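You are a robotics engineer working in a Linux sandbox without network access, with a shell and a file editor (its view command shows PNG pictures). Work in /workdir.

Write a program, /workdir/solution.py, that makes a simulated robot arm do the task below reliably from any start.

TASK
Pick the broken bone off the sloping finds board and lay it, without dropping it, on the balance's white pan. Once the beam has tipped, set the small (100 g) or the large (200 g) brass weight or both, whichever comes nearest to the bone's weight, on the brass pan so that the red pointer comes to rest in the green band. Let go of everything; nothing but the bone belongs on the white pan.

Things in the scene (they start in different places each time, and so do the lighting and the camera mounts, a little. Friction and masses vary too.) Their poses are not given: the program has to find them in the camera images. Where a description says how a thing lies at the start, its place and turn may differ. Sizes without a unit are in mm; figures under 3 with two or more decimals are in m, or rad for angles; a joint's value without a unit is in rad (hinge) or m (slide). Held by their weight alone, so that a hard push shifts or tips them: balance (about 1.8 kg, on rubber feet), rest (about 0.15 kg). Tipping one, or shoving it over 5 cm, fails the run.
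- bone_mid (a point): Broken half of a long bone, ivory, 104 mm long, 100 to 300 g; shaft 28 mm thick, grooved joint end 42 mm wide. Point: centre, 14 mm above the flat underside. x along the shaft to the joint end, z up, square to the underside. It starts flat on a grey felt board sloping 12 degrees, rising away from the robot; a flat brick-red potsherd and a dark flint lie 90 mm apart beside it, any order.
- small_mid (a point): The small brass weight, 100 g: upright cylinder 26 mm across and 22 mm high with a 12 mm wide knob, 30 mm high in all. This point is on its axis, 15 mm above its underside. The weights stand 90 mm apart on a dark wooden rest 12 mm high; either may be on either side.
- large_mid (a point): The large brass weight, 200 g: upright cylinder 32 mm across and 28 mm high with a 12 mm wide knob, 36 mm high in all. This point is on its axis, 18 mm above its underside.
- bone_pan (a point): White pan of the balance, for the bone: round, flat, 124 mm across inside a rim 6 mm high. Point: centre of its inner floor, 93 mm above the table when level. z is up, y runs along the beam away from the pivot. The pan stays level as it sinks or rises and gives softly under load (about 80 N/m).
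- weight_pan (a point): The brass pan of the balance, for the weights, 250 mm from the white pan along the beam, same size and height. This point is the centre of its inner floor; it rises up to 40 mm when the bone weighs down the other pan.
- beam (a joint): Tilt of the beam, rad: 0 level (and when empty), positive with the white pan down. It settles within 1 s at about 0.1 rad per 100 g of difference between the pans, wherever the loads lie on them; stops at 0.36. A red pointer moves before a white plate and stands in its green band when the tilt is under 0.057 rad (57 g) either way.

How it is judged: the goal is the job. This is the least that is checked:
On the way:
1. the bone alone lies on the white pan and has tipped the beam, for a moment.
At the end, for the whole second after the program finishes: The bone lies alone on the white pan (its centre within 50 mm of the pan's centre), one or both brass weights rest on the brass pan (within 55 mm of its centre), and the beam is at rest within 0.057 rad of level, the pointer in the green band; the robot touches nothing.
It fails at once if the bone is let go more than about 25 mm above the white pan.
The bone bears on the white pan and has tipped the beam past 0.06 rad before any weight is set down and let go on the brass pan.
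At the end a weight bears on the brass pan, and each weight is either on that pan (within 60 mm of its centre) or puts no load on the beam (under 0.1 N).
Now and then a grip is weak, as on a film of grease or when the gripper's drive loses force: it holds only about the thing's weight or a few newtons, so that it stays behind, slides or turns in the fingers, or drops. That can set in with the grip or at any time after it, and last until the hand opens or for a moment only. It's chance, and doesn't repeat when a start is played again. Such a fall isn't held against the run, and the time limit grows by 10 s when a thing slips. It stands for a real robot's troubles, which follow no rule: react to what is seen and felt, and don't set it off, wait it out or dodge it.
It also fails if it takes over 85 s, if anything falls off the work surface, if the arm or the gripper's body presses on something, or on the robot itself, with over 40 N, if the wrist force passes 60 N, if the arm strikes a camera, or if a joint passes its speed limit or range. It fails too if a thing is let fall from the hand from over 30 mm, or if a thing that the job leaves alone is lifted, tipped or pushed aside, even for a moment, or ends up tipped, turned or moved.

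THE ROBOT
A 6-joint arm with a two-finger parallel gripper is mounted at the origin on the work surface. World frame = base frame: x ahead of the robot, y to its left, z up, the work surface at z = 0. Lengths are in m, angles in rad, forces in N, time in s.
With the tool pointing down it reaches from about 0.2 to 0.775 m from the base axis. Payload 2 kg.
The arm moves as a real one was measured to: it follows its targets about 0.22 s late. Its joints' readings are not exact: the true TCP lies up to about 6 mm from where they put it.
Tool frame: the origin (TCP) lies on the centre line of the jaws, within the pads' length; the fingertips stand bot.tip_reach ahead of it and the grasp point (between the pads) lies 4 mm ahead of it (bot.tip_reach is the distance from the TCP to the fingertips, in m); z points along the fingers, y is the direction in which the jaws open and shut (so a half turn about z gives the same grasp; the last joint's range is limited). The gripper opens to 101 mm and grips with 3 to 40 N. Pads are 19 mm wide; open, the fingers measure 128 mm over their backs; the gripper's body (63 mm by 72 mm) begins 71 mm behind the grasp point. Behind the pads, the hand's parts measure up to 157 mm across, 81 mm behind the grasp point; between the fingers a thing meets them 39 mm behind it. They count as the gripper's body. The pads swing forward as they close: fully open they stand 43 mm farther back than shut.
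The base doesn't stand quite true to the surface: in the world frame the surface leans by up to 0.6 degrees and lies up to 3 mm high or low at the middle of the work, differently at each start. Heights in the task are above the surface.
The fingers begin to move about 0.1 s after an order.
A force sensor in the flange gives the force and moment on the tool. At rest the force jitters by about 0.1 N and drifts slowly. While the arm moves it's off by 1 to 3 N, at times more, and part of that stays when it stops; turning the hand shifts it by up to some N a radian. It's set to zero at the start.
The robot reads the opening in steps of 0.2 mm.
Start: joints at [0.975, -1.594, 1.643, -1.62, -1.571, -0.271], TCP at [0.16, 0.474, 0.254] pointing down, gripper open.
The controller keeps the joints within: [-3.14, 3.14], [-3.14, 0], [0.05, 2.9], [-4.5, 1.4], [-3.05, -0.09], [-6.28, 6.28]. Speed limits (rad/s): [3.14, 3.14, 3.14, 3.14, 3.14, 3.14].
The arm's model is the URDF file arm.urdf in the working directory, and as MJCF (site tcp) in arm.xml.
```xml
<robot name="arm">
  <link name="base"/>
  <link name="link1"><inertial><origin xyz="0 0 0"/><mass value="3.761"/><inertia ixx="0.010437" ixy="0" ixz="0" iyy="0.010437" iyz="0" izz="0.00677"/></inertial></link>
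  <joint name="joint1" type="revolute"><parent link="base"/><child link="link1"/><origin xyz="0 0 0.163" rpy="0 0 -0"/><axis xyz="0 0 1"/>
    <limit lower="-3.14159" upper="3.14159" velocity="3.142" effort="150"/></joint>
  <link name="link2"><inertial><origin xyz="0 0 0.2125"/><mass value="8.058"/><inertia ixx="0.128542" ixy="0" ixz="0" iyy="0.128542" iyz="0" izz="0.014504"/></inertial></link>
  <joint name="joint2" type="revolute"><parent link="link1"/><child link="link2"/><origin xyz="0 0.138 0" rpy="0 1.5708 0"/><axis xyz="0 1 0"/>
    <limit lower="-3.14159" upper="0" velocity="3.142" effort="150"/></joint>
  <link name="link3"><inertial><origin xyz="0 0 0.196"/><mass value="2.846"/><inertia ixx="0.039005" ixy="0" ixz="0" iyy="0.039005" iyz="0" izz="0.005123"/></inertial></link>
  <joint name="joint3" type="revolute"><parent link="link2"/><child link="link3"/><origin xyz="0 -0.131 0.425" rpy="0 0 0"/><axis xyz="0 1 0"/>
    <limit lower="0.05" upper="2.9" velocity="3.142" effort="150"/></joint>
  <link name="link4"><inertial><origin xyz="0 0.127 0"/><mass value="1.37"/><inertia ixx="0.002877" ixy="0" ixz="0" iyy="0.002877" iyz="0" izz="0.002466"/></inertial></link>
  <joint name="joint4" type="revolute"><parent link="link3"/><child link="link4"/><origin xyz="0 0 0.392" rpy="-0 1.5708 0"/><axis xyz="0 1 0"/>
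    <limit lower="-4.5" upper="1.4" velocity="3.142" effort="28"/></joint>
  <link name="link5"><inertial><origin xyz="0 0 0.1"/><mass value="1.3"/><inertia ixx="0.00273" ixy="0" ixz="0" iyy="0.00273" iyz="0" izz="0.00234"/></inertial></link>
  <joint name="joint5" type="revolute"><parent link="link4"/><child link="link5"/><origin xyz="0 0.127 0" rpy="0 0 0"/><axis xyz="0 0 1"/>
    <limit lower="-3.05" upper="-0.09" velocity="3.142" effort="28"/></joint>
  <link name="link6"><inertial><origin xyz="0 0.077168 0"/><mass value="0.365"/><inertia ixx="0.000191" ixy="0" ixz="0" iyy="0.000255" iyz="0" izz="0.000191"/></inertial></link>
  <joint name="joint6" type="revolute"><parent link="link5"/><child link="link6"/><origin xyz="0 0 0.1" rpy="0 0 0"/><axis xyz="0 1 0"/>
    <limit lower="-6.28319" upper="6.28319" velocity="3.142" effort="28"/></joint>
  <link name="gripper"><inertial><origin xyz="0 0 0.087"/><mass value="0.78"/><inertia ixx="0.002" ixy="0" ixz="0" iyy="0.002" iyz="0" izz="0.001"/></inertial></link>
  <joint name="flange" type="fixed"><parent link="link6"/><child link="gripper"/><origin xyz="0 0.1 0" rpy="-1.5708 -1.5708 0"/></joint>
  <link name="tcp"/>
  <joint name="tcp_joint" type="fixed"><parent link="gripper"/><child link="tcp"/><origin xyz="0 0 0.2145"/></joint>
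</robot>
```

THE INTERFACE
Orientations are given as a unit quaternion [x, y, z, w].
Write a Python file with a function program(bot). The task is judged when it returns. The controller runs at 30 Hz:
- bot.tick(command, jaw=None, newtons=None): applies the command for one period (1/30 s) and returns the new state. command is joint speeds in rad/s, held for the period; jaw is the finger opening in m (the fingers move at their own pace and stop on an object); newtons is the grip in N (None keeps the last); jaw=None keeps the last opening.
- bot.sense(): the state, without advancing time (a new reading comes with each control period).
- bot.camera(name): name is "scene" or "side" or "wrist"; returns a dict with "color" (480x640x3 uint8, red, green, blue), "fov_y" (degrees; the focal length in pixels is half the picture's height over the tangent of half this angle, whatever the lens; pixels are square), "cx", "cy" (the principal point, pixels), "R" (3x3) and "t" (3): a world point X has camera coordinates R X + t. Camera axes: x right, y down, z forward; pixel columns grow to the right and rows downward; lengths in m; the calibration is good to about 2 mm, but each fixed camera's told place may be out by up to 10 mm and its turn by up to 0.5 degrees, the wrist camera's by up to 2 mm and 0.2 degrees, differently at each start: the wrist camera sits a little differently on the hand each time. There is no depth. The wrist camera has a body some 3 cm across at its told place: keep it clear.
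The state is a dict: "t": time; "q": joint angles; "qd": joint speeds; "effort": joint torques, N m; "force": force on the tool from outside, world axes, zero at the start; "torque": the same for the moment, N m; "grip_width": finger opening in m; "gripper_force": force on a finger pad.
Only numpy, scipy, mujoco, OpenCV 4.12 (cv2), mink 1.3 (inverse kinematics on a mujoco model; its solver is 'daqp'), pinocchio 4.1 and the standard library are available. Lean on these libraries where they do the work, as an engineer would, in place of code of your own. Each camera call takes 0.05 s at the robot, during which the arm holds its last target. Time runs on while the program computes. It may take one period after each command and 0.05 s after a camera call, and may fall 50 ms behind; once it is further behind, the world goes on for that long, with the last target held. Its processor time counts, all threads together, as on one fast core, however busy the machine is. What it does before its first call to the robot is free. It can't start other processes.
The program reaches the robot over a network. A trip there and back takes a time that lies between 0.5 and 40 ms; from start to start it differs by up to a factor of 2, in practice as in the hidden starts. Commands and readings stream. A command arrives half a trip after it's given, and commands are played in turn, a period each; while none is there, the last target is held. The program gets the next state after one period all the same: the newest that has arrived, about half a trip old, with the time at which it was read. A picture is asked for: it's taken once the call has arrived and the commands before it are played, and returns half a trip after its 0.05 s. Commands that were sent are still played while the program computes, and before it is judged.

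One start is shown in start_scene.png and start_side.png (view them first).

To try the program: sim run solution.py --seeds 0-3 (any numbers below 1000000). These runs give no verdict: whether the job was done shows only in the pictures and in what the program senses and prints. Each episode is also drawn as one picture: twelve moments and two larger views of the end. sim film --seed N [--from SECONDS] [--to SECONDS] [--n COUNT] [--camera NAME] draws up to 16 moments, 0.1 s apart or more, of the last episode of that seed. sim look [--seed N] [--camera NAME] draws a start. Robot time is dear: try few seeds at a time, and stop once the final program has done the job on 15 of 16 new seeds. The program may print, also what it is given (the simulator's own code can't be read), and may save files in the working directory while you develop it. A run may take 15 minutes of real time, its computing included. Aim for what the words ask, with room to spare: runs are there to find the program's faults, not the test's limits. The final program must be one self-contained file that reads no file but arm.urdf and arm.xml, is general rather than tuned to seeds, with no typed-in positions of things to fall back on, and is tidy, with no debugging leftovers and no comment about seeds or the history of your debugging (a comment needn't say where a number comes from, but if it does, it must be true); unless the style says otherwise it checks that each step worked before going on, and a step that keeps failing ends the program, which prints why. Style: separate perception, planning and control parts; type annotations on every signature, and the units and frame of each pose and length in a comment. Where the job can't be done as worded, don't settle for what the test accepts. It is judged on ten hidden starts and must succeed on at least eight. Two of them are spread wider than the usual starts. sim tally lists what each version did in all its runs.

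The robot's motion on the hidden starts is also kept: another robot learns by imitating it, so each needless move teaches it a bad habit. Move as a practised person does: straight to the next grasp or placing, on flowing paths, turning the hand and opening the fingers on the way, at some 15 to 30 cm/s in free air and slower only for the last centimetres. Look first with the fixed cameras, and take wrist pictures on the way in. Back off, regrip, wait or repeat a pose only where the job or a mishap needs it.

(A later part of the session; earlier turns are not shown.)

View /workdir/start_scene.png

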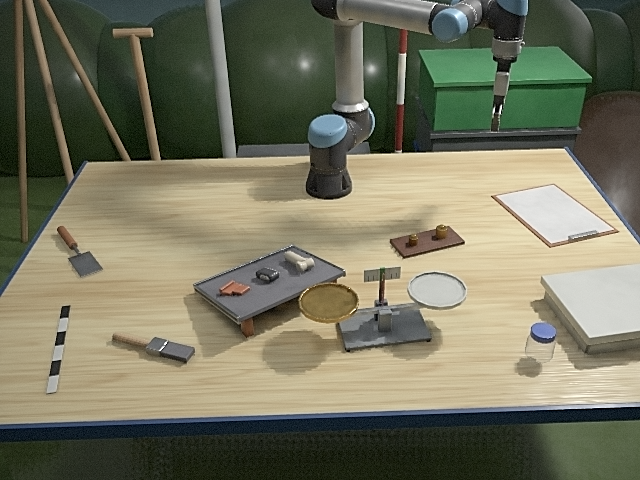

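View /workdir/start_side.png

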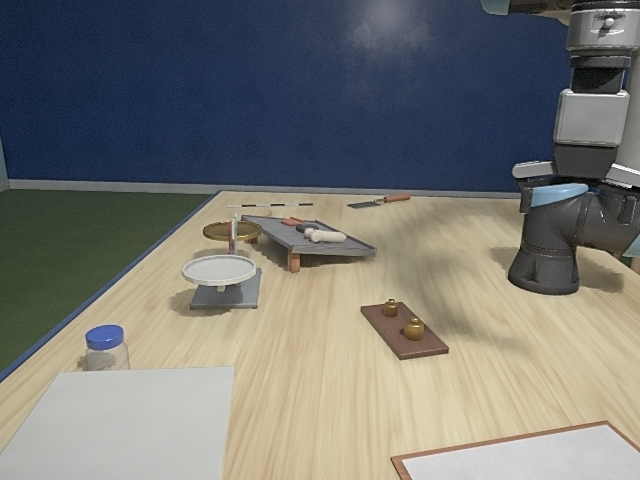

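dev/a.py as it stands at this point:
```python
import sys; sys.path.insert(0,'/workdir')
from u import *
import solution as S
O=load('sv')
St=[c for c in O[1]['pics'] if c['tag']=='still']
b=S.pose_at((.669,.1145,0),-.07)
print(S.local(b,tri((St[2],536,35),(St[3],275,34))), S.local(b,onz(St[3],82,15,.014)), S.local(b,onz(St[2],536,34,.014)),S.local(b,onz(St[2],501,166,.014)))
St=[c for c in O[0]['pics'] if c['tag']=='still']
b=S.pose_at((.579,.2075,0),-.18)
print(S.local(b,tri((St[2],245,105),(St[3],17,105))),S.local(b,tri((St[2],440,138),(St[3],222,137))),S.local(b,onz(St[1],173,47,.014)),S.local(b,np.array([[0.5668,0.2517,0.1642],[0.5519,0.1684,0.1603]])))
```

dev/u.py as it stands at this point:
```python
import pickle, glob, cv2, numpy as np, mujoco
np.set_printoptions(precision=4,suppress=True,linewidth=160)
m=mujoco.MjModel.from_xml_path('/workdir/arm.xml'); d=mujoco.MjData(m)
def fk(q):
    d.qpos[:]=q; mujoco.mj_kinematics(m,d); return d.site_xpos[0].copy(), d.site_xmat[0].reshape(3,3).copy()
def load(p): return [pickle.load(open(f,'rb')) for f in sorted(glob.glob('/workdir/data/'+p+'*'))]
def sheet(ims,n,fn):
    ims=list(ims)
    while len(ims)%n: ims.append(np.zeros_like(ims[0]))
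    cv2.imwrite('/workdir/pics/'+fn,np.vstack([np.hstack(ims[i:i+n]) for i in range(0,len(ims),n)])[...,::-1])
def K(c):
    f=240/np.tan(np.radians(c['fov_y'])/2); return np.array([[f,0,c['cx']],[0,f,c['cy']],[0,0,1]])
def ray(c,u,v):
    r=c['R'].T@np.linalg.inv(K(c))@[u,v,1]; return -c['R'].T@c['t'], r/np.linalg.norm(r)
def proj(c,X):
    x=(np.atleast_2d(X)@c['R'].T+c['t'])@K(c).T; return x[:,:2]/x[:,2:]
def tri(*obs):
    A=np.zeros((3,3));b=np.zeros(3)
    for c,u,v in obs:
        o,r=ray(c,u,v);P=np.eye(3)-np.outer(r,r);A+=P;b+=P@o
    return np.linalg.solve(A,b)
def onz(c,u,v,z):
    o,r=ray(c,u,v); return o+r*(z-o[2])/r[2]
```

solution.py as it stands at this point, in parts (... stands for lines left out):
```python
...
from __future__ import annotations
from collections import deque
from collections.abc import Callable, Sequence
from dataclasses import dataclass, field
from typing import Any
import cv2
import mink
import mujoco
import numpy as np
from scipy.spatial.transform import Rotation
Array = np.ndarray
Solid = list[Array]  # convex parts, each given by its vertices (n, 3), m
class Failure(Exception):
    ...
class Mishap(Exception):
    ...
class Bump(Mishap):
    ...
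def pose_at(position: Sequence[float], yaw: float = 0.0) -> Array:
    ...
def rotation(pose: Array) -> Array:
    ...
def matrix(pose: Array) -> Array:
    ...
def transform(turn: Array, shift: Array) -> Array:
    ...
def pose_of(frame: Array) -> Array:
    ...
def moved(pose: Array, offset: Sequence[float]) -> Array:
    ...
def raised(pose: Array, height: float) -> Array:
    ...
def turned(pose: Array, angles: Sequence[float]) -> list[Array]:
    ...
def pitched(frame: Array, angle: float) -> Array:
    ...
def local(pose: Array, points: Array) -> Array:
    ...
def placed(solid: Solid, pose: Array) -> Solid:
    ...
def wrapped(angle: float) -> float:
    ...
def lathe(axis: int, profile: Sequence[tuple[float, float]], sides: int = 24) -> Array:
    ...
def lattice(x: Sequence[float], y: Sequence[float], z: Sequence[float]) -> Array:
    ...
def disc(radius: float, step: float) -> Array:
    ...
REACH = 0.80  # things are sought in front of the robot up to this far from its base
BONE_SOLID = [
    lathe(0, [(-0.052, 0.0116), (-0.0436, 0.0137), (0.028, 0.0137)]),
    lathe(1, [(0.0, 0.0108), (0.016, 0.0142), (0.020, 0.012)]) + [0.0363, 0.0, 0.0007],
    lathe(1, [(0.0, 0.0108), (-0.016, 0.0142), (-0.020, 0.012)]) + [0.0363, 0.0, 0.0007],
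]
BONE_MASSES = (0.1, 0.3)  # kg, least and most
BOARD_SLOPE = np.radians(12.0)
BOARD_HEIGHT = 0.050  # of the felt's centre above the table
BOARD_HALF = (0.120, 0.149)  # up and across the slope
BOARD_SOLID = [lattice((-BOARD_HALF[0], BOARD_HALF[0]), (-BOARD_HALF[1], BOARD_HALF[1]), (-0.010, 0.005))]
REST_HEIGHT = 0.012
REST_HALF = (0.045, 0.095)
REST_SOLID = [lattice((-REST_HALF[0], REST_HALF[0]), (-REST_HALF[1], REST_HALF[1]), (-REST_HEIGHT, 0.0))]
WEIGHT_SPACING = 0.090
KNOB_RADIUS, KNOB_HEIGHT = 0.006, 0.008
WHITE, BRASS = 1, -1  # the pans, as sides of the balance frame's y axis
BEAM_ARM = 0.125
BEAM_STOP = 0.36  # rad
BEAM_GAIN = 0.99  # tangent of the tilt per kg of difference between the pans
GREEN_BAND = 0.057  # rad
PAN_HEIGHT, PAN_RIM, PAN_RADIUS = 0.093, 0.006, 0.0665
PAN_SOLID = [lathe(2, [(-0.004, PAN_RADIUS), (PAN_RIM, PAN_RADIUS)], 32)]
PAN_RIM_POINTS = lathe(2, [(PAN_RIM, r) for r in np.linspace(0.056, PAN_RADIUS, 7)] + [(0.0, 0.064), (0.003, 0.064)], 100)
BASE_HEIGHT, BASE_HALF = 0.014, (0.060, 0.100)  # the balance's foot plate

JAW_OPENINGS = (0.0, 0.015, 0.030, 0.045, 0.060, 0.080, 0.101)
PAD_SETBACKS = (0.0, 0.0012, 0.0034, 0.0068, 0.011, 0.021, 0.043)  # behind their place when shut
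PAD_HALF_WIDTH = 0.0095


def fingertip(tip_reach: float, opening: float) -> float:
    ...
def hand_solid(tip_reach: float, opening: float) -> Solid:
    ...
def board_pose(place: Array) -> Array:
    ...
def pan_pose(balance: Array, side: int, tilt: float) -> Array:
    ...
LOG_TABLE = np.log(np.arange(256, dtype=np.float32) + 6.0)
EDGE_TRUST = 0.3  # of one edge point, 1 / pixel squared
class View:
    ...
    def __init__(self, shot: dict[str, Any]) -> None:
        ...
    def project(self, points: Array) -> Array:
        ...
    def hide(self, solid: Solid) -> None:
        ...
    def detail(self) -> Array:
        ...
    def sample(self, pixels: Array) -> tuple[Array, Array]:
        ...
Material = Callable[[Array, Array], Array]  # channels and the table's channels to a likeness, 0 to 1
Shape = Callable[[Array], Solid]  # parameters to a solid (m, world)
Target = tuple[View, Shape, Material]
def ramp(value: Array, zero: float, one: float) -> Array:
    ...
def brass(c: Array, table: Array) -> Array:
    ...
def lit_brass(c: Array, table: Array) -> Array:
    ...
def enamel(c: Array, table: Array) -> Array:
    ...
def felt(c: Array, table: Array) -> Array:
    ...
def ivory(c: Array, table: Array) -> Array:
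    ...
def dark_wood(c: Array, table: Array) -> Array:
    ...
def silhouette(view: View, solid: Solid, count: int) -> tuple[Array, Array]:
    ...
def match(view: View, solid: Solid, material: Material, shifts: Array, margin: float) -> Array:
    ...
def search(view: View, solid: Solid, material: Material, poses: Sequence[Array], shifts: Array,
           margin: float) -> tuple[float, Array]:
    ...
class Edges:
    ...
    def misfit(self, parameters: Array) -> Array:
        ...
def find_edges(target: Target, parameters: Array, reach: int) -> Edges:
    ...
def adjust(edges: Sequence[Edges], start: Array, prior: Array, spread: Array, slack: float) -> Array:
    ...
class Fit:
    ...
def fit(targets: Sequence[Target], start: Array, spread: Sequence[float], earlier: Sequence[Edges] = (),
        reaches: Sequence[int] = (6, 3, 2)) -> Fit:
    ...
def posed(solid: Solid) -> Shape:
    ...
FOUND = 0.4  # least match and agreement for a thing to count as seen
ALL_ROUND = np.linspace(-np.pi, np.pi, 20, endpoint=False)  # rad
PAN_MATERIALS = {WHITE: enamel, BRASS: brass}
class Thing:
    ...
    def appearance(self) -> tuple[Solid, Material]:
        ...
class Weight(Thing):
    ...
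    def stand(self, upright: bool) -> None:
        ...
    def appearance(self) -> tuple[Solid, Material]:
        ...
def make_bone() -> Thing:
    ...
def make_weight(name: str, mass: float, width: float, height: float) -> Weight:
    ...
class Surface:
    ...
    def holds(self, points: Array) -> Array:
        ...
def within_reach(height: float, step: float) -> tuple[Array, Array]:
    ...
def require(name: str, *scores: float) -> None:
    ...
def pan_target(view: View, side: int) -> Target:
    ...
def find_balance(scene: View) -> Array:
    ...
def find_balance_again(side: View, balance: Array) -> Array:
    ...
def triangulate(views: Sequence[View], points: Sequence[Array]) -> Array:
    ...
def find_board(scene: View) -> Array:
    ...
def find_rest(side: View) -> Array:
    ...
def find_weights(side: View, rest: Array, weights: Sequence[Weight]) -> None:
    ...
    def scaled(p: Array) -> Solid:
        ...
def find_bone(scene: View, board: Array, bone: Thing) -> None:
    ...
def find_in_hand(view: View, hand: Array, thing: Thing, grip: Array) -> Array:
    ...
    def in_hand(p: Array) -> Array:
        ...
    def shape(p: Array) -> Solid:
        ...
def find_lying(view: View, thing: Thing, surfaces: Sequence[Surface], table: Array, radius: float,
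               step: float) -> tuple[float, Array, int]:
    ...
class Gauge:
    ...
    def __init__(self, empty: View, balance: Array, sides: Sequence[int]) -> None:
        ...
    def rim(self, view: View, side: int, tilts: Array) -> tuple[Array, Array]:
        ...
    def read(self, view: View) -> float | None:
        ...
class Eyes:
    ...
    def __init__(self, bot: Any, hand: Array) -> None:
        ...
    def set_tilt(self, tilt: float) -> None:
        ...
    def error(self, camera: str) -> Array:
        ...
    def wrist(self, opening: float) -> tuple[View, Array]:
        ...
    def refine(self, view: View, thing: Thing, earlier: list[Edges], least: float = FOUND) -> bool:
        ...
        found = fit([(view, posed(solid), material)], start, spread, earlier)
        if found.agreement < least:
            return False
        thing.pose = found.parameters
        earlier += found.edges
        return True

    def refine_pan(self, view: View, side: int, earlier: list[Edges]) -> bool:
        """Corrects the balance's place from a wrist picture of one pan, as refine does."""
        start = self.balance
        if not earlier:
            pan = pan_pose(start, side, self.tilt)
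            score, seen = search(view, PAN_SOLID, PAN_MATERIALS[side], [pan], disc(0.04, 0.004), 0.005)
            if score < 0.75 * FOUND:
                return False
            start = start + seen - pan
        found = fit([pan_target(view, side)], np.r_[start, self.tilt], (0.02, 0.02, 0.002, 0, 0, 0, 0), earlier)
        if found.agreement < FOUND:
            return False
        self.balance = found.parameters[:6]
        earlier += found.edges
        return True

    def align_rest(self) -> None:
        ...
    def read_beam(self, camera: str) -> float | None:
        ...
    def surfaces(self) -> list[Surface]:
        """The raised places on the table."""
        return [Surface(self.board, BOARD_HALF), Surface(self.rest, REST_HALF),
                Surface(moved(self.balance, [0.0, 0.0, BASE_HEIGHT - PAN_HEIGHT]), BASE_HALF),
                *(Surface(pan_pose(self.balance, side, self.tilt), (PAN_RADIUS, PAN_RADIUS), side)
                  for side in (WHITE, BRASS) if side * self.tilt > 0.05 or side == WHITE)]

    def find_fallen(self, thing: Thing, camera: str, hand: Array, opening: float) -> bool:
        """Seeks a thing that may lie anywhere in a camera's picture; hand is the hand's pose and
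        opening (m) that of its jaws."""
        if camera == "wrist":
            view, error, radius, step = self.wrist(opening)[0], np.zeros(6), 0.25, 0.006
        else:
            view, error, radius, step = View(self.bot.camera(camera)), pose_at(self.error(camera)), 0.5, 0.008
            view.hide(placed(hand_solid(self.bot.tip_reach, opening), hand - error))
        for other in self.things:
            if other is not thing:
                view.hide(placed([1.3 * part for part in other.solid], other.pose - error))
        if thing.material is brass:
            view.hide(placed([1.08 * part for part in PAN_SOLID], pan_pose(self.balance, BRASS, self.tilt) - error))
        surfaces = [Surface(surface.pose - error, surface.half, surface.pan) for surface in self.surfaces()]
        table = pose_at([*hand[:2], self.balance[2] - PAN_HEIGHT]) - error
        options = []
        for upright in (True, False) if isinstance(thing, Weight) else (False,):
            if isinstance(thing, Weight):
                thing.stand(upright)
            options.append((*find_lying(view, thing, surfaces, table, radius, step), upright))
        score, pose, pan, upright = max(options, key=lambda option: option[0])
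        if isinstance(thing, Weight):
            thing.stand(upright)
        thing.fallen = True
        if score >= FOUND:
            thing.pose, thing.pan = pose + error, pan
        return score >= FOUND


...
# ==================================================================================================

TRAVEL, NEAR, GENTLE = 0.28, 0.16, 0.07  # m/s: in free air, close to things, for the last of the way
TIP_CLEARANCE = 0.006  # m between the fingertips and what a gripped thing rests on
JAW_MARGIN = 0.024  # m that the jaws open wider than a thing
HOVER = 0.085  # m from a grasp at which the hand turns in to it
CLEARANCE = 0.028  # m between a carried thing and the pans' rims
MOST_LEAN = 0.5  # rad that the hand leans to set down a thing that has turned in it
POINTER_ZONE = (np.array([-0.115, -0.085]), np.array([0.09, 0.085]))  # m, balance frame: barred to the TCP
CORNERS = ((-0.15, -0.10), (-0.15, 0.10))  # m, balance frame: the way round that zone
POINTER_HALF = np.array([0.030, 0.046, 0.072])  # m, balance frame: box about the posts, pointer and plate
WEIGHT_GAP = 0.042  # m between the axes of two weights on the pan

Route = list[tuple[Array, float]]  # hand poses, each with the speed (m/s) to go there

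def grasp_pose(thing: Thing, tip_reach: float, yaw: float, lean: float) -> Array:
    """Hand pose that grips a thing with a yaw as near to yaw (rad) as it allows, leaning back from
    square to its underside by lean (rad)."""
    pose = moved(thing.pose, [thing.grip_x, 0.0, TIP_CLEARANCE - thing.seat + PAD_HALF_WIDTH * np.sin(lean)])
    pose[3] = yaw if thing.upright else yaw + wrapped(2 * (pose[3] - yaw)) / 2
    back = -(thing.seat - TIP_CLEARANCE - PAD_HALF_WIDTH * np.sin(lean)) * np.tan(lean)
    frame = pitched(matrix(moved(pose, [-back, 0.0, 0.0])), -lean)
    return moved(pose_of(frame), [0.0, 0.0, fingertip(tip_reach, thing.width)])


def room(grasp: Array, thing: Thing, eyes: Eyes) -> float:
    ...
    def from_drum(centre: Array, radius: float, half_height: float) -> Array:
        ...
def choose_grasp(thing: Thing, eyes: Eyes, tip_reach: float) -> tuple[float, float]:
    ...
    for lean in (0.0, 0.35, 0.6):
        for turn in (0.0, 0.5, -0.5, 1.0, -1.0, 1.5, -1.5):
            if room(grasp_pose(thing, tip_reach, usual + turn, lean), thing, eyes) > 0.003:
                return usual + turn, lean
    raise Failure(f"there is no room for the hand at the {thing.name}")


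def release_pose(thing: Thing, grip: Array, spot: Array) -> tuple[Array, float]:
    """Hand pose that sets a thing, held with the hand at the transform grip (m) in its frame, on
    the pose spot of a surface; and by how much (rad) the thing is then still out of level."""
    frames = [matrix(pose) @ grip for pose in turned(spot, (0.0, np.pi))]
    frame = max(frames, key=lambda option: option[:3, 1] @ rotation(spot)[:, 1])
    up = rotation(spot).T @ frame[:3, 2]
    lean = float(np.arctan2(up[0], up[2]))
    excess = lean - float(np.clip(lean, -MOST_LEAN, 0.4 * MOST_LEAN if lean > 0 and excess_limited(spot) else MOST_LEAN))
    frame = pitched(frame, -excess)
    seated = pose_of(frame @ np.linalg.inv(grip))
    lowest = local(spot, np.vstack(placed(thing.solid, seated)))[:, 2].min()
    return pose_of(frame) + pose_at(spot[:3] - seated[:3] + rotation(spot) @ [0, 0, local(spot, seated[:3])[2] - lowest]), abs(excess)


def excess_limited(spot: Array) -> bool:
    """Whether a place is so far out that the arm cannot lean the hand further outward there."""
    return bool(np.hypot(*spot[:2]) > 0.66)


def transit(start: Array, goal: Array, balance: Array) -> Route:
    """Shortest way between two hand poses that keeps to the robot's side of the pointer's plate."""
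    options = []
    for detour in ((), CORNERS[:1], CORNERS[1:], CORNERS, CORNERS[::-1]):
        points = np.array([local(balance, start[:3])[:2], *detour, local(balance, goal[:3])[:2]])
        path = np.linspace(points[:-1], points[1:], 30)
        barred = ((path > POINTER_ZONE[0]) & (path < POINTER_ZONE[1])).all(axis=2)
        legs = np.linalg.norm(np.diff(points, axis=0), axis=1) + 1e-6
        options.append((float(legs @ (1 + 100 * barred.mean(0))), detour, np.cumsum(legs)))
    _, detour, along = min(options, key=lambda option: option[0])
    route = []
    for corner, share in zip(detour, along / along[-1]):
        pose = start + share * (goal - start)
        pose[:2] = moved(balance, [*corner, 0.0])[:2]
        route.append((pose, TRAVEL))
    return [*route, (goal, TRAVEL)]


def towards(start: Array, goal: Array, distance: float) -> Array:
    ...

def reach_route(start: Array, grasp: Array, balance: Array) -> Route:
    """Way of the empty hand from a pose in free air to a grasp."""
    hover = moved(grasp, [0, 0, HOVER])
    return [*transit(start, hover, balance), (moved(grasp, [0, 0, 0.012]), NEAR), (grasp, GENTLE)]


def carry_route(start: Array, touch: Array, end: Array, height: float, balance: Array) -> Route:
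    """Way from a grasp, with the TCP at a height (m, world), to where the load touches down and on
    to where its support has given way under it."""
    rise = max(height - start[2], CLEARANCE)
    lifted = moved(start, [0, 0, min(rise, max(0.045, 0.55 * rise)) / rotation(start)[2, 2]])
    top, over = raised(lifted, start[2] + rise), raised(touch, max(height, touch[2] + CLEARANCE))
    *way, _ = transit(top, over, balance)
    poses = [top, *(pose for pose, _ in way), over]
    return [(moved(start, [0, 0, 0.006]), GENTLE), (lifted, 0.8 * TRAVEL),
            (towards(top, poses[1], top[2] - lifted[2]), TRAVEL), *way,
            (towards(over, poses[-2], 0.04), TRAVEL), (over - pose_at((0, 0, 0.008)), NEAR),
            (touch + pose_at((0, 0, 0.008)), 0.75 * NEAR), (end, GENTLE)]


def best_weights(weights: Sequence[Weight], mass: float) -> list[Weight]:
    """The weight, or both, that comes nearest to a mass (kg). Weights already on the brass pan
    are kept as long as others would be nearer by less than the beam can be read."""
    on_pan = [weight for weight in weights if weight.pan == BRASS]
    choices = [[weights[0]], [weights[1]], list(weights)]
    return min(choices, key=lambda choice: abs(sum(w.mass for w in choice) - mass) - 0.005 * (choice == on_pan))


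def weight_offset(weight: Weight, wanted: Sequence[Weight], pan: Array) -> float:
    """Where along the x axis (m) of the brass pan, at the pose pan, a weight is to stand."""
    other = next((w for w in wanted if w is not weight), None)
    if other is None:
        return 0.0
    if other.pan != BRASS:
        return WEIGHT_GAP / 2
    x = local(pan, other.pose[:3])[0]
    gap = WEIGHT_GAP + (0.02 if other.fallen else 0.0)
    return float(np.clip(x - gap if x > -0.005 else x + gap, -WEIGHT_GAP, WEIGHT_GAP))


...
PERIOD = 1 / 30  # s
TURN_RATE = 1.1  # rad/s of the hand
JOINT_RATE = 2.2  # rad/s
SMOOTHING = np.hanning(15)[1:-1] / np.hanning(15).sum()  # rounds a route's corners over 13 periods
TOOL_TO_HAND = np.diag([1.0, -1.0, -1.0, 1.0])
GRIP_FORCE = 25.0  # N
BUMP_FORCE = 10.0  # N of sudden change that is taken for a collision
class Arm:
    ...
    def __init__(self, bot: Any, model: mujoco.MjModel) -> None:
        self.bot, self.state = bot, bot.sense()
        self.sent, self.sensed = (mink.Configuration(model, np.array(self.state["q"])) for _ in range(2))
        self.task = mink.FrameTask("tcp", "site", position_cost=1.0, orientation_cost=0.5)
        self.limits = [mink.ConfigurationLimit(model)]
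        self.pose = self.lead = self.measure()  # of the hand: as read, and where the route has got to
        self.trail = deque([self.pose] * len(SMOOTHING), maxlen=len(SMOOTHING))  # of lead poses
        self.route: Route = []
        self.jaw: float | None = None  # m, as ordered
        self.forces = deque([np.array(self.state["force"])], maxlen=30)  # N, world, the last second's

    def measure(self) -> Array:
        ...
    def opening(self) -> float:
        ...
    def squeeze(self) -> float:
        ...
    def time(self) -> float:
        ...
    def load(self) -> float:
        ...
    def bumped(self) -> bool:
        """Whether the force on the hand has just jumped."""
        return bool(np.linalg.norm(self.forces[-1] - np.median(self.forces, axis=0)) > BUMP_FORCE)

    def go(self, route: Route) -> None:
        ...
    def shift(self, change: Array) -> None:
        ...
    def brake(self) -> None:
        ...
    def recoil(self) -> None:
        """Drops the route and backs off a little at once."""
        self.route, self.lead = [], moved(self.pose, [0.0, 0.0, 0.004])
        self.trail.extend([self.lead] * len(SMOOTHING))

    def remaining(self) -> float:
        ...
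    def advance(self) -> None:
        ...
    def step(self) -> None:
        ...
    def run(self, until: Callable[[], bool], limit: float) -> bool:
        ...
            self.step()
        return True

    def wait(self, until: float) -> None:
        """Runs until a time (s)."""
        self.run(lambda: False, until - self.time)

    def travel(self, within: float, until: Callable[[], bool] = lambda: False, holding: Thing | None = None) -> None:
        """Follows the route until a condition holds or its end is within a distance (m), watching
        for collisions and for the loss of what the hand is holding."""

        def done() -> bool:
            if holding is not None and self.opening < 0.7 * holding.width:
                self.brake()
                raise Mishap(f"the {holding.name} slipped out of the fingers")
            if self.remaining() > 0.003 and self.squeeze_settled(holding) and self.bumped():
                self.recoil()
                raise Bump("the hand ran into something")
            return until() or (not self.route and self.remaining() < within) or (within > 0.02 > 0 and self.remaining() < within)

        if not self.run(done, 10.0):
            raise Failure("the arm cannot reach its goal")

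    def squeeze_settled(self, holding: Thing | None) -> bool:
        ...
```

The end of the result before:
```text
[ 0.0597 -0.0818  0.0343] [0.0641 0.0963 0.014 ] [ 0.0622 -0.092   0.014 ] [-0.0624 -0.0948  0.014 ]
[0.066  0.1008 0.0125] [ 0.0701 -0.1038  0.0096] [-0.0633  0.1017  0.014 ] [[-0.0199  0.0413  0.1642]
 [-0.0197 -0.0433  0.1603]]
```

```bash
cd /workdir; python - <<'E'
s=open('solution.py').read()
def rep(a,b):
    global s
    assert s.count(a)==1,(s.count(a),a); s=s.replace(a,b)
def between(a,b,new):
    global s
    i=s.index(a); j=s.index(b,i) if b else len(s); s=s[:i]+new+s[j:]
rep("0.014, (0.060, 0.100)","0.012, (0.065, 0.100)")
rep("MOST_LEAN = 0.5  # rad that the hand leans to set down a thing that has turned in it\n","LEAN_RANGE = (-0.65, 0.3)  # rad that the hand may lean, back and forward, to set a thing down level\nMOST_ASKEW = 0.3  # rad out of level at which a thing may still be laid on a pan\n")
between("    pose = moved(thing.pose, [thing.grip_x, 0.0, TIP","def room",'''    pose = moved(thing.pose, [thing.grip_x, 0.0, 0.0])
    pose[3] = yaw if thing.upright else yaw + wrapped(2 * (pose[3] - yaw)) / 2
    depth = (thing.seat - TIP_CLEARANCE - PAD_HALF_WIDTH * np.sin(lean)) / np.cos(lean)
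    return moved(pose_of(pitched(matrix(pose), -lean)), [0.0, 0.0, fingertip(tip_reach, thing.width) - depth])


''')
between("def release_pose","def transit",'''def release_pose(thing: Thing, grip: Array, spot: Array) -> tuple[Array, float]:
    """Hand pose that sets a thing on the pose spot of a surface, and how far (rad) the thing is
    then out of level; grip is the hand's transform (m) in the thing's frame."""
    hand = max((matrix(pose) @ grip for pose in turned(np.zeros(6), (0.0, np.pi))), key=lambda frame: frame[1, 1])
    lean = float(np.arctan2(hand[0, 2], hand[2, 2]))
    askew = lean - float(np.clip(lean, *LEAN_RANGE))
    hand = pitched(hand, -askew)
    load = hand @ np.linalg.inv(grip)
    hand[:3, 3] -= load[:3, 3] + [0.0, 0.0, (np.vstack(thing.solid) @ load[2, :3]).min()]
    return pose_of(matrix(spot) @ hand), abs(askew)


''')
between("def carry_route","def best_weights",'''def carry_route(start: Array, over: Array, balance: Array) -> Route:
    """Way of the loaded hand from a grasp up to the height of the pose over, and along to it."""
    rise = max(over[2] - start[2], CLEARANCE)
    lifted = moved(start, [0, 0, min(rise, max(0.045, 0.55 * rise)) / rotation(start)[2, 2]])
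    top = raised(lifted, start[2] + rise)
    way = transit(top, over, balance)[:-1]
    poses = [top, *(pose for pose, _ in way), over]
    return [(moved(start, [0, 0, 0.004]), GENTLE), (lifted, 0.8 * TRAVEL),
            (towards(top, poses[1], top[2] - lifted[2]), TRAVEL), *way,
            (towards(over, poses[-2], 0.04), TRAVEL), (over, NEAR)]


def lowering_route(over: Array, touch: Array, end: Array) -> Route:
    """Way of the loaded hand down to where the load touches and on to where it is borne."""
    return [(raised(touch, max(over[2] - 0.006, touch[2] + CLEARANCE)), NEAR),
            (raised(touch, touch[2] + 0.008), 0.75 * NEAR), (end, GENTLE)]


def expected_tilt(things: Sequence[Thing]) -> float:
    """The beam's tilt (rad) under what lies on its pans."""
    return float(np.arctan(BEAM_GAIN * sum(thing.pan * thing.mass for thing in things)))


def next_move(eyes: Eyes) -> tuple[Thing, int] | None:
    """The thing to move next and the pan it goes to (0: back to the rest), or None when done."""
    bone = eyes.bone
    off_centre = np.linalg.norm((bone.pose - pan_pose(eyes.balance, WHITE, eyes.tilt))[:2])
    if bone.pan != WHITE or off_centre > 0.025:
        return bone, WHITE
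    wanted = best_weights(eyes.weights, bone.mass)
    moves = [(weight, 0) for weight in eyes.weights if weight.pan and weight not in wanted]
    moves += [(weight, BRASS) for weight in wanted if weight.pan != BRASS]
    return moves[0] if moves else None


''')
rep('''def weight_offset(weight: Weight, wanted: Sequence[Weight], pan: Array) -> float:
    """Where along the x axis (m) of the brass pan, at the pose pan, a weight is to stand."""
    other = next((w for w in wanted if w is not weight), None)
    if other is None:''','''def pan_offset(thing: Thing, eyes: Eyes) -> float:
    """Where along the x axis (m) of its pan a thing is to go: two weights stand side by side."""
    other = next((w for w in best_weights(eyes.weights, eyes.bone.mass) if w is not thing), None)
    if thing is eyes.bone or other is None:''')
rep("local(pan, other.pose[:3])[0]","local(eyes.balance, other.pose[:3])[0]")
rep('''  # N, world, the last second's
''','''  # N, world, the last second's
        self.pressing_until = 0.0  # s: a jump in force before then comes from a grip or a past bump
''')
rep('''        return bool(np.linalg.norm(self.forces[-1] - np.median(self.forces, axis=0)) > BUMP_FORCE)''','''        jump = np.linalg.norm(self.forces[-1] - np.median(self.forces, axis=0))
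        return bool(jump > BUMP_FORCE and self.time > self.pressing_until)''')
rep('''        self.trail.extend([self.lead] * len(SMOOTHING))
''','''        self.trail.extend([self.lead] * len(SMOOTHING))
        self.pressing_until = self.time + 1.0
''')
between("    def travel(",None,'''    def travel(self, until: Callable[[], bool] = lambda: False, holding: Thing | None = None,
               within: float = 0.003) -> None:
        """Follows the route until a condition holds or the hand is within a distance (m) of its
        end, watching for collisions and for the loss of what it is holding."""

        def done() -> bool:
            if holding is not None and self.opening < 0.7 * holding.width:
                self.brake()
                raise Mishap(f"the {holding.name} slipped")
            if self.bumped():
                self.recoil()
                raise Bump("the hand met something in its way")
            return until() or (not self.route and self.remaining() < within)

        if not self.run(done, 10.0):
            raise Failure("the arm cannot reach its goal")

    def land(self, holding: Thing | None, slack: float) -> None:
        """Follows the route down to its end, or to a touch within slack (m) of that."""
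        end = self.route[-1][0] if self.route else self.lead
        try:
            self.travel(holding=holding)
        except Bump:
            if np.linalg.norm((end - self.pose)[:3]) > slack:
                raise
            self.wait(self.time + 0.3)

    def close(self) -> bool:
        """Shuts the jaws and says whether they press with their due force."""
        self.jaw = 0.0
        firm = self.run(lambda: self.squeeze > 0.6 * GRIP_FORCE, 0.8)
        self.pressing_until = self.time + 0.7
        return firm

    def open(self, width: float) -> None:
        """Lets go of a thing of a width (m)."""
        self.jaw, free = width + JAW_MARGIN, min(self.opening, width) + 0.008
        if not self.run(lambda: self.opening > free, 1.5):
            raise Failure("the gripper does not open")


# ==================================================================================================
# The job
# ==================================================================================================

SETTLING = 1.1  # s that the beam is given after a change of load
MOST_MOVES = 9  # tries included
MOST_MISHAPS = 4  # with any one thing


class Job:
    """Moves one thing at a time, checks each move on the beam and makes good what goes wrong."""

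    def __init__(self, bot: Any, model: mujoco.MjModel) -> None:
        self.tip_reach = float(bot.tip_reach)  # m
        self.arm = Arm(bot, model)
        self.eyes = Eyes(bot, self.arm.pose)
        self.grip = np.eye(4)  # the hand's transform (m) in the frame of the thing it holds
        self.source = np.zeros(6)  # pose of the spot that the held thing came from
        self.source_pan = 0
        self.homes: dict[Thing, Array] = {}  # poses of the spots where things were first picked up
        self.unloaded = 0.0  # N, the force reading before the last grip

    def run(self) -> float:
        """Does the job and returns the beam's final tilt (rad)."""
        mishaps = {thing: 0 for thing in self.eyes.things}
        for _ in range(MOST_MOVES):
            if (move := next_move(self.eyes)) is None:
                break
            thing, pan = move
            try:
                self.pick(thing)
                if pan:
                    self.place_on_pan(thing, pan)
                else:
                    self.place_on(thing, self.homes[thing], 0)
                self.leave_and_check(thing)
            except Mishap as mishap:
                mishaps[thing] += 1
                if mishaps[thing] > MOST_MISHAPS:
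                    raise Failure(f"it keeps going wrong: {mishap}") from mishap
                print(f"{self.arm.time:.1f} s: {mishap}")
                self.recover(thing)
        if next_move(self.eyes) is not None or abs(self.eyes.tilt) > GREEN_BAND:
            raise Failure(f"the pointer is not in the green band (tilt {self.eyes.tilt:.3f} rad)")
        return self.eyes.tilt

    def grasp_for(self, thing: Thing) -> Array:
        """Hand pose for gripping a thing where it is now believed to be."""
        return grasp_pose(thing, self.tip_reach, *choose_grasp(thing, self.eyes, self.tip_reach))

    def in_sight(self, pose: Array, ahead: float, aside: float) -> bool:
        """Whether a pose is less than ahead and aside (m, hand frame) of the TCP, and not behind the fingers."""
        x, y, _ = local(self.arm.pose, pose[:3])
        return bool(-0.015 < x < ahead and abs(y) < aside)

    def approach(self, thing: Thing) -> None:
        """Heads for a thing and corrects the way from wrist pictures."""
        arm, eyes, edges = self.arm, self.eyes, []
        grasp = self.grasp_for(thing)
        arm.jaw = thing.width + JAW_MARGIN
        arm.go(reach_route(arm.lead, grasp, eyes.balance))
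        if isinstance(thing, Weight) and thing.pan == BRASS:
            if thing.fallen:
                raise Failure(f"the {thing.name} cannot be made out on the brass pan")
            return
        arm.travel(lambda: self.in_sight(thing.pose, 0.10, 0.15) or arm.remaining() < 0.075)
        for _ in range(3):
            seen = eyes.refine(eyes.wrist(arm.opening)[0], thing, edges)
            change = self.grasp_for(thing) - grasp
            grasp = grasp + change
            if seen and len(arm.route) > 2:
                arm.go(reach_route(arm.lead, grasp, eyes.balance))
            elif seen and np.linalg.norm(change * [1, 1, 1, 0.05, 0.05, 0.05]) < 0.01 and arm.route:
                arm.shift(change)
            elif seen and not arm.route:
                arm.go(reach_route(arm.lead, grasp, eyes.balance))
                return
            else:
                arm.brake()
                arm.go([(moved(grasp, [0, 0, HOVER]), NEAR)])
                arm.travel()
                edges.clear()
                continue
            if arm.remaining() < 0.095:
                return
            arm.travel(lambda: arm.remaining() < 0.075)
        raise Mishap(f"the {thing.name} is not where it was")

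    def pick(self, thing: Thing) -> None:
        """Grips a thing."""
        arm, eyes = self.arm, self.eyes
        self.approach(thing)
        arm.land(None, 0.015)
        self.unloaded = arm.load()
        firm = arm.close()
        if not firm or abs(arm.opening - thing.width) > (0.010 if thing.fallen else 0.003):
            problem = f"the jaws found {1000 * arm.opening:.0f} mm and {arm.squeeze:.0f} N at the {thing.name}"
            others = [w for w in eyes.weights if w is not thing and not w.pan and abs(arm.opening - w.width) < 0.002]
            if isinstance(thing, Weight) and not thing.fallen and others:
                thing.pose[:2], others[0].pose[:2] = others[0].pose[:2].copy(), thing.pose[:2].copy()
            arm.open(thing.width)
            raise Mishap(problem)
        if thing.upright:
            thing.pose[3] = arm.lead[3]
        self.grip = np.linalg.inv(matrix(thing.pose)) @ matrix(arm.lead)
        self.source, self.source_pan = moved(thing.pose, [0.0, 0.0, -thing.seat]), thing.pan
        self.source[3] = arm.lead[3]
        self.homes.setdefault(thing, self.source)
        thing.pan = 0
        eyes.set_tilt(expected_tilt(eyes.things))

    def over(self, thing: Thing, spot: Array) -> Array:
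        """Hand pose above the pose spot at which a held thing clears the rims of both pans."""
        rims = self.eyes.balance[2] + BEAM_ARM * abs(np.sin(self.eyes.tilt)) + PAN_RIM
        return release_pose(thing, self.grip, raised(spot, rims + CLEARANCE))[0]

    def place_on_pan(self, thing: Thing, pan: int) -> None:
        """Carries the held thing to a pan, and goes down with the pan until it bears the load."""
        arm, eyes, offset, start = self.arm, self.eyes, pan_offset(thing, self.eyes), self.arm.time

        def spot(tilt: float) -> Array:
            return moved(pan_pose(eyes.balance, pan, tilt), [offset, 0.0, 0.0])

        def pan_in_sight() -> bool:
            return self.in_sight(pan_pose(eyes.balance, pan, eyes.tilt), 0.12, 0.08)

        arm.go(carry_route(arm.lead, self.over(thing, spot(eyes.tilt)), eyes.balance))
        arm.travel(lambda: arm.time > start + 1.4, thing)
        if thing is eyes.bone and not self.source_pan:
            thing.mass = float(np.clip((arm.load() - self.unloaded) / 9.81, *BONE_MASSES))
        arm.travel(pan_in_sight, thing)
        if not self.look_at_pan(thing, pan):
            arm.travel(holding=thing)
            if not self.look_at_pan(thing, pan):
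                raise Mishap(f"the pan for the {thing.name} cannot be made out")
        touch, askew = release_pose(thing, self.grip, spot(eyes.tilt))
        if askew > MOST_ASKEW:
            arm.brake()
            raise Mishap(f"the {thing.name} has turned in the fingers")
        tilt = float(np.arctan(np.tan(eyes.tilt) + BEAM_GAIN * pan * thing.mass))
        arm.go(lowering_route(self.over(thing, spot(eyes.tilt)), touch, release_pose(thing, self.grip, spot(tilt))[0]))
        arm.land(thing, 0.02)
        eyes.set_tilt(tilt)
        self.let_go(thing, pan)

    def look_at_pan(self, thing: Thing, pan: int) -> bool:
        """Corrects the pan's place, and the bone's seat in the hand, from one wrist picture."""
        view, hand = self.eyes.wrist(self.arm.opening)
        if thing is self.eyes.bone:
            self.grip = find_in_hand(view, hand, thing, self.grip)
        view.hide(placed([1.15 * part for part in thing.solid], pose_of(matrix(hand) @ np.linalg.inv(self.grip))))
        return self.eyes.refine_pan(view, pan, [])

    def place_on(self, thing: Thing, spot: Array, pan: int, watched: bool = True) -> None:
        """Sets the held thing down on the pose spot, which belongs to a pan or to none (0)."""
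        arm = self.arm
        end = release_pose(thing, self.grip, moved(spot, [0.0, 0.0, 0.002]))[0]
        over = raised(end, arm.lead[2])
        if np.linalg.norm((end - arm.lead)[:2]) > 0.04:
            over = self.over(thing, spot)
            arm.go(carry_route(arm.lead, over, self.eyes.balance))
        arm.go(arm.route + lowering_route(over, end, end))
        arm.land(thing if watched else None, 0.03)
        self.let_go(thing, pan)

    def let_go(self, thing: Thing, pan: int) -> None:
        """Opens the jaws and notes where the thing is left."""
        thing.pose, thing.pan = pose_of(matrix(self.arm.lead) @ np.linalg.inv(self.grip)), pan
        thing.pose[4:] = self.source[4:] if thing.pan == self.source_pan else 0.0
        self.arm.open(thing.width)

    def leave_and_check(self, thing: Thing) -> None:
        """Sets off for what is likely to be needed next, and reads the beam on the way."""
        arm, eyes = self.arm, self.eyes
        eyes.align_rest()
        clear, ready = moved(arm.lead, [0.0, 0.0, 0.065]), arm.time + SETTLING
        arm.go([(clear, NEAR)])
        if (move := next_move(eyes)) is not None:
            arm.go(arm.route + transit(clear, moved(self.grasp_for(move[0]), [0, 0, HOVER]), eyes.balance))
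        arm.travel(lambda: arm.time > ready)
        arm.wait(ready)
        expected = eyes.tilt
        self.read_beam()
        if eyes.tilt < 0.06 if thing is eyes.bone else abs(eyes.tilt - expected) > 0.045:
            raise Mishap(f"the beam does not answer to the {thing.name}")
        self.weigh_bone()

    def read_beam(self) -> None:
        """Reads the tilt; the side camera is asked too if the scene camera leaves a doubt."""
        tilt = self.eyes.read_beam("scene")
        if tilt is None or abs(abs(np.tan(tilt)) / BEAM_GAIN % 0.1 - 0.05) < 0.01:
            readings = [reading for reading in (tilt, self.eyes.read_beam("side")) if reading is not None]
            if not readings:
                raise Failure("the beam cannot be read")
            tilt = float(np.mean(readings))
        self.eyes.set_tilt(tilt)

    def surplus(self) -> float:
        """Mass (kg) on the white pan's side that the weights known to be on the pans do not explain."""
        return float(np.tan(self.eyes.tilt)) / BEAM_GAIN - sum(w.pan * w.mass for w in self.eyes.weights)

    def weigh_bone(self) -> None:
        """Takes the bone's mass from the beam, if the bone is on the white pan."""
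        if self.eyes.bone.pan == WHITE:
            self.eyes.bone.mass = self.surplus()

    def recover(self, thing: Thing) -> None:
        """Empties the hand, raises it and finds out where a thing has got to."""
        arm, eyes, lost_at, ready = self.arm, self.eyes, self.arm.pose, self.arm.time + SETTLING
        if arm.jaw == 0.0 and not arm.run(lambda: arm.opening < 0.005, 0.5):
            self.put_back(thing)
        arm.jaw = thing.width + JAW_MARGIN
        rise = max(0.0, thing.pose[2] + HOVER - arm.lead[2], 0.04 * bool(arm.lead[2] < lost_at[2] - 0.002))
        arm.go([(moved(arm.lead, [0.0, 0.0, rise]), NEAR)])
        arm.travel(within=0.02)
        if not thing.pan and eyes.refine(eyes.wrist(arm.opening)[0], thing, [], least=0.7):
            return
        arm.wait(ready)
        thing.pan = 0
        self.read_beam()
        if isinstance(thing, Weight) and abs(self.surplus() - eyes.bone.mass + thing.mass) < 0.04:
            centre = moved(pan_pose(eyes.balance, BRASS, eyes.tilt), [0.0, 0.0, thing.seat])
            thing.pose, thing.pan, thing.fallen = raised(lost_at, centre[2]), BRASS, True
        else:
            self.seek(thing, lost_at)
        self.weigh_bone()

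    def put_back(self, thing: Thing) -> None:
        """Returns a badly held thing to where it came from."""
        if isinstance(thing, Weight) and thing.upright and self.arm.opening < 3 * KNOB_RADIUS:
            self.grip = matrix(pose_at((0.0, 0.0, thing.height - TIP_CLEARANCE + 0.004))) @ self.grip
        self.place_on(thing, self.source, self.source_pan, watched=False)

    def seek(self, thing: Thing, lost_at: Array) -> None:
        """Looks for a thing with every camera, and again from high above the hand pose lost_at."""
        arm = self.arm
        for higher in (False, True):
            if higher:
                vantage = pose_at([*lost_at[:2], 0.26], lost_at[3])
                arm.go([(raised(arm.lead, 0.2), TRAVEL), (moved(vantage, [-0.05, 0.0, 0.0]), TRAVEL)])
                arm.travel()
            if any(self.eyes.find_fallen(thing, camera, arm.pose, arm.opening) for camera in ("wrist", "scene", "side")):
                return
        raise Failure(f"the {thing.name} is nowhere to be seen")


def program(bot: Any) -> None:
    """Lays the bone on the white pan and balances it."""
    cv2.setNumThreads(1)
    model = mujoco.MjModel.from_xml_path("arm.xml")
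    try:
        job = Job(bot, model)
        tilt = job.run()
    except (Failure, Mishap) as problem:
        print(f"Stopped: {problem}")
        return
    used = " and the ".join(weight.name for weight in job.eyes.weights if weight.pan)
    print(f"Done: the bone weighs about {1000 * job.eyes.bone.mass:.0f} g; with the {used} the tilt is {tilt:+.3f} rad")
''')
open('solution.py','w').write(s)
E
cat > dev/trace.py <<'E'
def _wrap(cls,name,show):
    f=getattr(cls,name)
    def g(self,*a,**k):
        b=show(self,a,None,None); r=f(self,*a,**k); show(self,a,r,b if b is not None else 0); return r
    setattr(cls,name,g)
def _s1(self,a,r,b):
    if b is None: return a[1].pose.copy()
    print(' refine',a[1].name,r,np.round((a[1].pose-b)*1000,1)[:4],np.round(a[1].pose[:3],4))
def _s2(self,a,r,b):
    if b is None: return self.balance.copy()
    print(' pan',a[1],r,np.round((self.balance-b)*1000,1)[:3])
def _s3(self,a,r,b):
    if b is not None: print(' beam',a[0],r if r is None else round(r,4),'expected',round(self.tilt,4))
def _s4(self,a,r,b):
    if b is not None: print(' fallen',a[0].name,a[1],r,np.round(a[0].pose,3),a[0].pan,a[0].upright)
_wrap(Eyes,'refine',_s1);_wrap(Eyes,'refine_pan',_s2);_wrap(Eyes,'read_beam',_s3);_wrap(Eyes,'find_fallen',_s4)
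E
cat > dev/t6.py <<'E'
import sys; sys.path.insert(0,'/workdir')
from u import *
import solution as S, time
class B:
    tip_reach=.019
    def __init__(s,o): s.o=o; s.i=0
    def camera(s,n): s.i+=1; return s.o['pics'][s.i-1]
of=S.fit
def ft(*a,**k):
    r=of(*a,**k); ft.r=r; return r
S.fit=ft
for o in load('run')[:3]:
    b=B(o); p,R=fk(o['pics'][2]['s']['q']); e=S.Eyes(b,S.pose_of(S.transform(R,p)@S.TOOL_TO_HAND))
    ed=[]
    for i in (3,4): t=time.process_time(); print(e.refine(e.wrist(.052)[0],e.bone,ed),e.bone.pose,time.process_time()-t)
    t=time.process_time(); g=S.grasp_pose(e.bone,.019,*S.choose_grasp(e.bone,e,.019)); print('grasp',g,time.process_time()-t); grip=np.linalg.inv(S.matrix(e.bone.pose))@S.matrix(g)
    for i in (5,6):
        t=time.process_time();v,h=e.wrist(.028); S.find_in_hand(v,h,e.bone,grip); print('inhand',ft.r.parameters,ft.r.agreement,ft.r.edges[0].tried)
        v.hide(S.placed([1.15*x for x in e.bone.solid],S.pose_of(S.matrix(h)@np.linalg.inv(grip)))); print(e.refine_pan(v,1,[]),e.balance,time.process_time()-t)
    print(S.release_pose(e.bone,grip,S.pan_pose(e.balance,1,0)))
    e.align_rest(); e.bone.pan=1; e.bone.pose=S.moved(S.pan_pose(e.balance,1,0),[0,0,.014]); e.set_tilt(o['fits'][-1][1][6]+(.1 if o['pics'][7]['s']['t']>11 else .2))
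    t=time.process_time();print('beam',e.read_beam('scene'),time.process_time()-t,e.read_beam('side'))
    for i in (9,10):
        v,h=e.wrist(.052); w=min(e.weights,key=lambda w:np.linalg.norm((w.pose-h)[:2])); p=w.pose.copy(); print(w.name,e.refine(v,w,[]),w.pose[:3],(w.pose-p)[:2],ft.r.agreement, S.choose_grasp(w,e,.019))
    b.i=13; print('beam',e.read_beam('scene'),e.read_beam('side'));print()
E
python dev/t6.py
```

```text
True [ 0.5054 -0.3066  0.0671  0.2704  0.035  -0.2065] 0.009032463000000046
True [ 0.5044 -0.3054  0.0688  0.2725  0.035  -0.2065] 0.006025839000000088
grasp [ 0.5061 -0.3048  0.0773  0.2725  0.035  -0.2065] 0.0008311320000000677
inhand [-0.      0.0002 -0.0635] 0.6176470588235294 34
True [ 0.5805  0.2087  0.0939 -0.149   0.      0.    ] 0.013749082999999995
inhand [-0.001  -0.0032 -0.0483] 0.5294117647058824 34
False [ 0.5805  0.2087  0.0939 -0.149   0.      0.    ] 0.03929526999999999
(array([ 0.6026,  0.3318,  0.1155, -0.149 ,  0.    ,  0.    ]), 0.0)
beam 0.125 0.03155384700000008 0.128
large weight True [0.3616 0.3567 0.0309] [-0.004   0.0018] 0.9594594594594594 (np.float64(-0.1490120271076547), 0.0)
small weight True [0.3575 0.2666 0.0279] [-0.0017 -0.0002] 0.8555555555555555 (np.float64(-0.1490120271076547), 0.0)
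beam 0.027000000000000024 0.028999999999999984

True [ 0.524  -0.2888  0.0642  0.0294  0.0164 -0.2088] 0.009486035999999975
True [ 0.5234 -0.2872  0.0664  0.0305  0.0164 -0.2088] 0.007061017999999919
grasp [ 0.5252 -0.2872  0.0749  0.0305  0.0164 -0.2088] 0.0007628109999999744
inhand [-0.0015 -0.0018  0.0086] 0.7058823529411765 34
True [ 0.6697  0.1156  0.0944 -0.0625  0.      0.    ] 0.010801977999999934
inhand [-0.0016 -0.0017  0.0171] 0.8571428571428571 35
True [ 0.6712  0.1157  0.096  -0.0625  0.      0.    ] 0.01229738799999991
(array([ 0.6825,  0.2403,  0.1176, -0.0625, -0.    ,  0.    ]), 0.0)
beam 0.21599999999999997 0.03143517700000009 None
large weight True [0.4797 0.2656 0.033 ] [-0.0046  0.0094] 0.9222222222222223 (np.float64(-0.062455483142264775), 0.0)
large weight True [0.4791 0.2656 0.033 ] [-0.0006  0.    ] 0.9888888888888889 (np.float64(-0.062455483142264775), 0.0)
beam 0.023000000000000027 0.01799999999999998

True [ 0.4934 -0.2989  0.0617 -0.2646 -0.0039 -0.2094] 0.009549675000000146
True [ 0.4928 -0.2965  0.0648 -0.258  -0.0039 -0.2094] 0.006986619000000083
grasp [ 0.4945 -0.2973  0.0733 -0.258  -0.0039 -0.2094] 0.0008150710000003336
inhand [ 0.007  -0.0161 -0.6083] 0.5277777777777778 36
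True [0.6668 0.0814 0.0973 0.0012 0.     0.    ] 0.038697643999999976
inhand [-0.0013 -0.0008 -0.0179] 0.6764705882352942 34
True [0.6686 0.0816 0.0987 0.0012 0.     0.    ] 0.011515417000000028
(array([0.6719, 0.2066, 0.1203, 0.0012, 0.    , 0.    ]), 0.0)
beam 0.22699999999999998 0.02792294400000017 0.235
large weight True [0.4511 0.3334 0.0357] [-0.004   0.0009] 1.0 (np.float64(0.0012184583431823531), 0.0)
large weight True [0.4511 0.3332 0.0357] [-0.     -0.0002] 0.9777777777777777 (np.float64(0.0012184583431823531), 0.0)
beam 0.03399999999999999 0.03400000000000002
```

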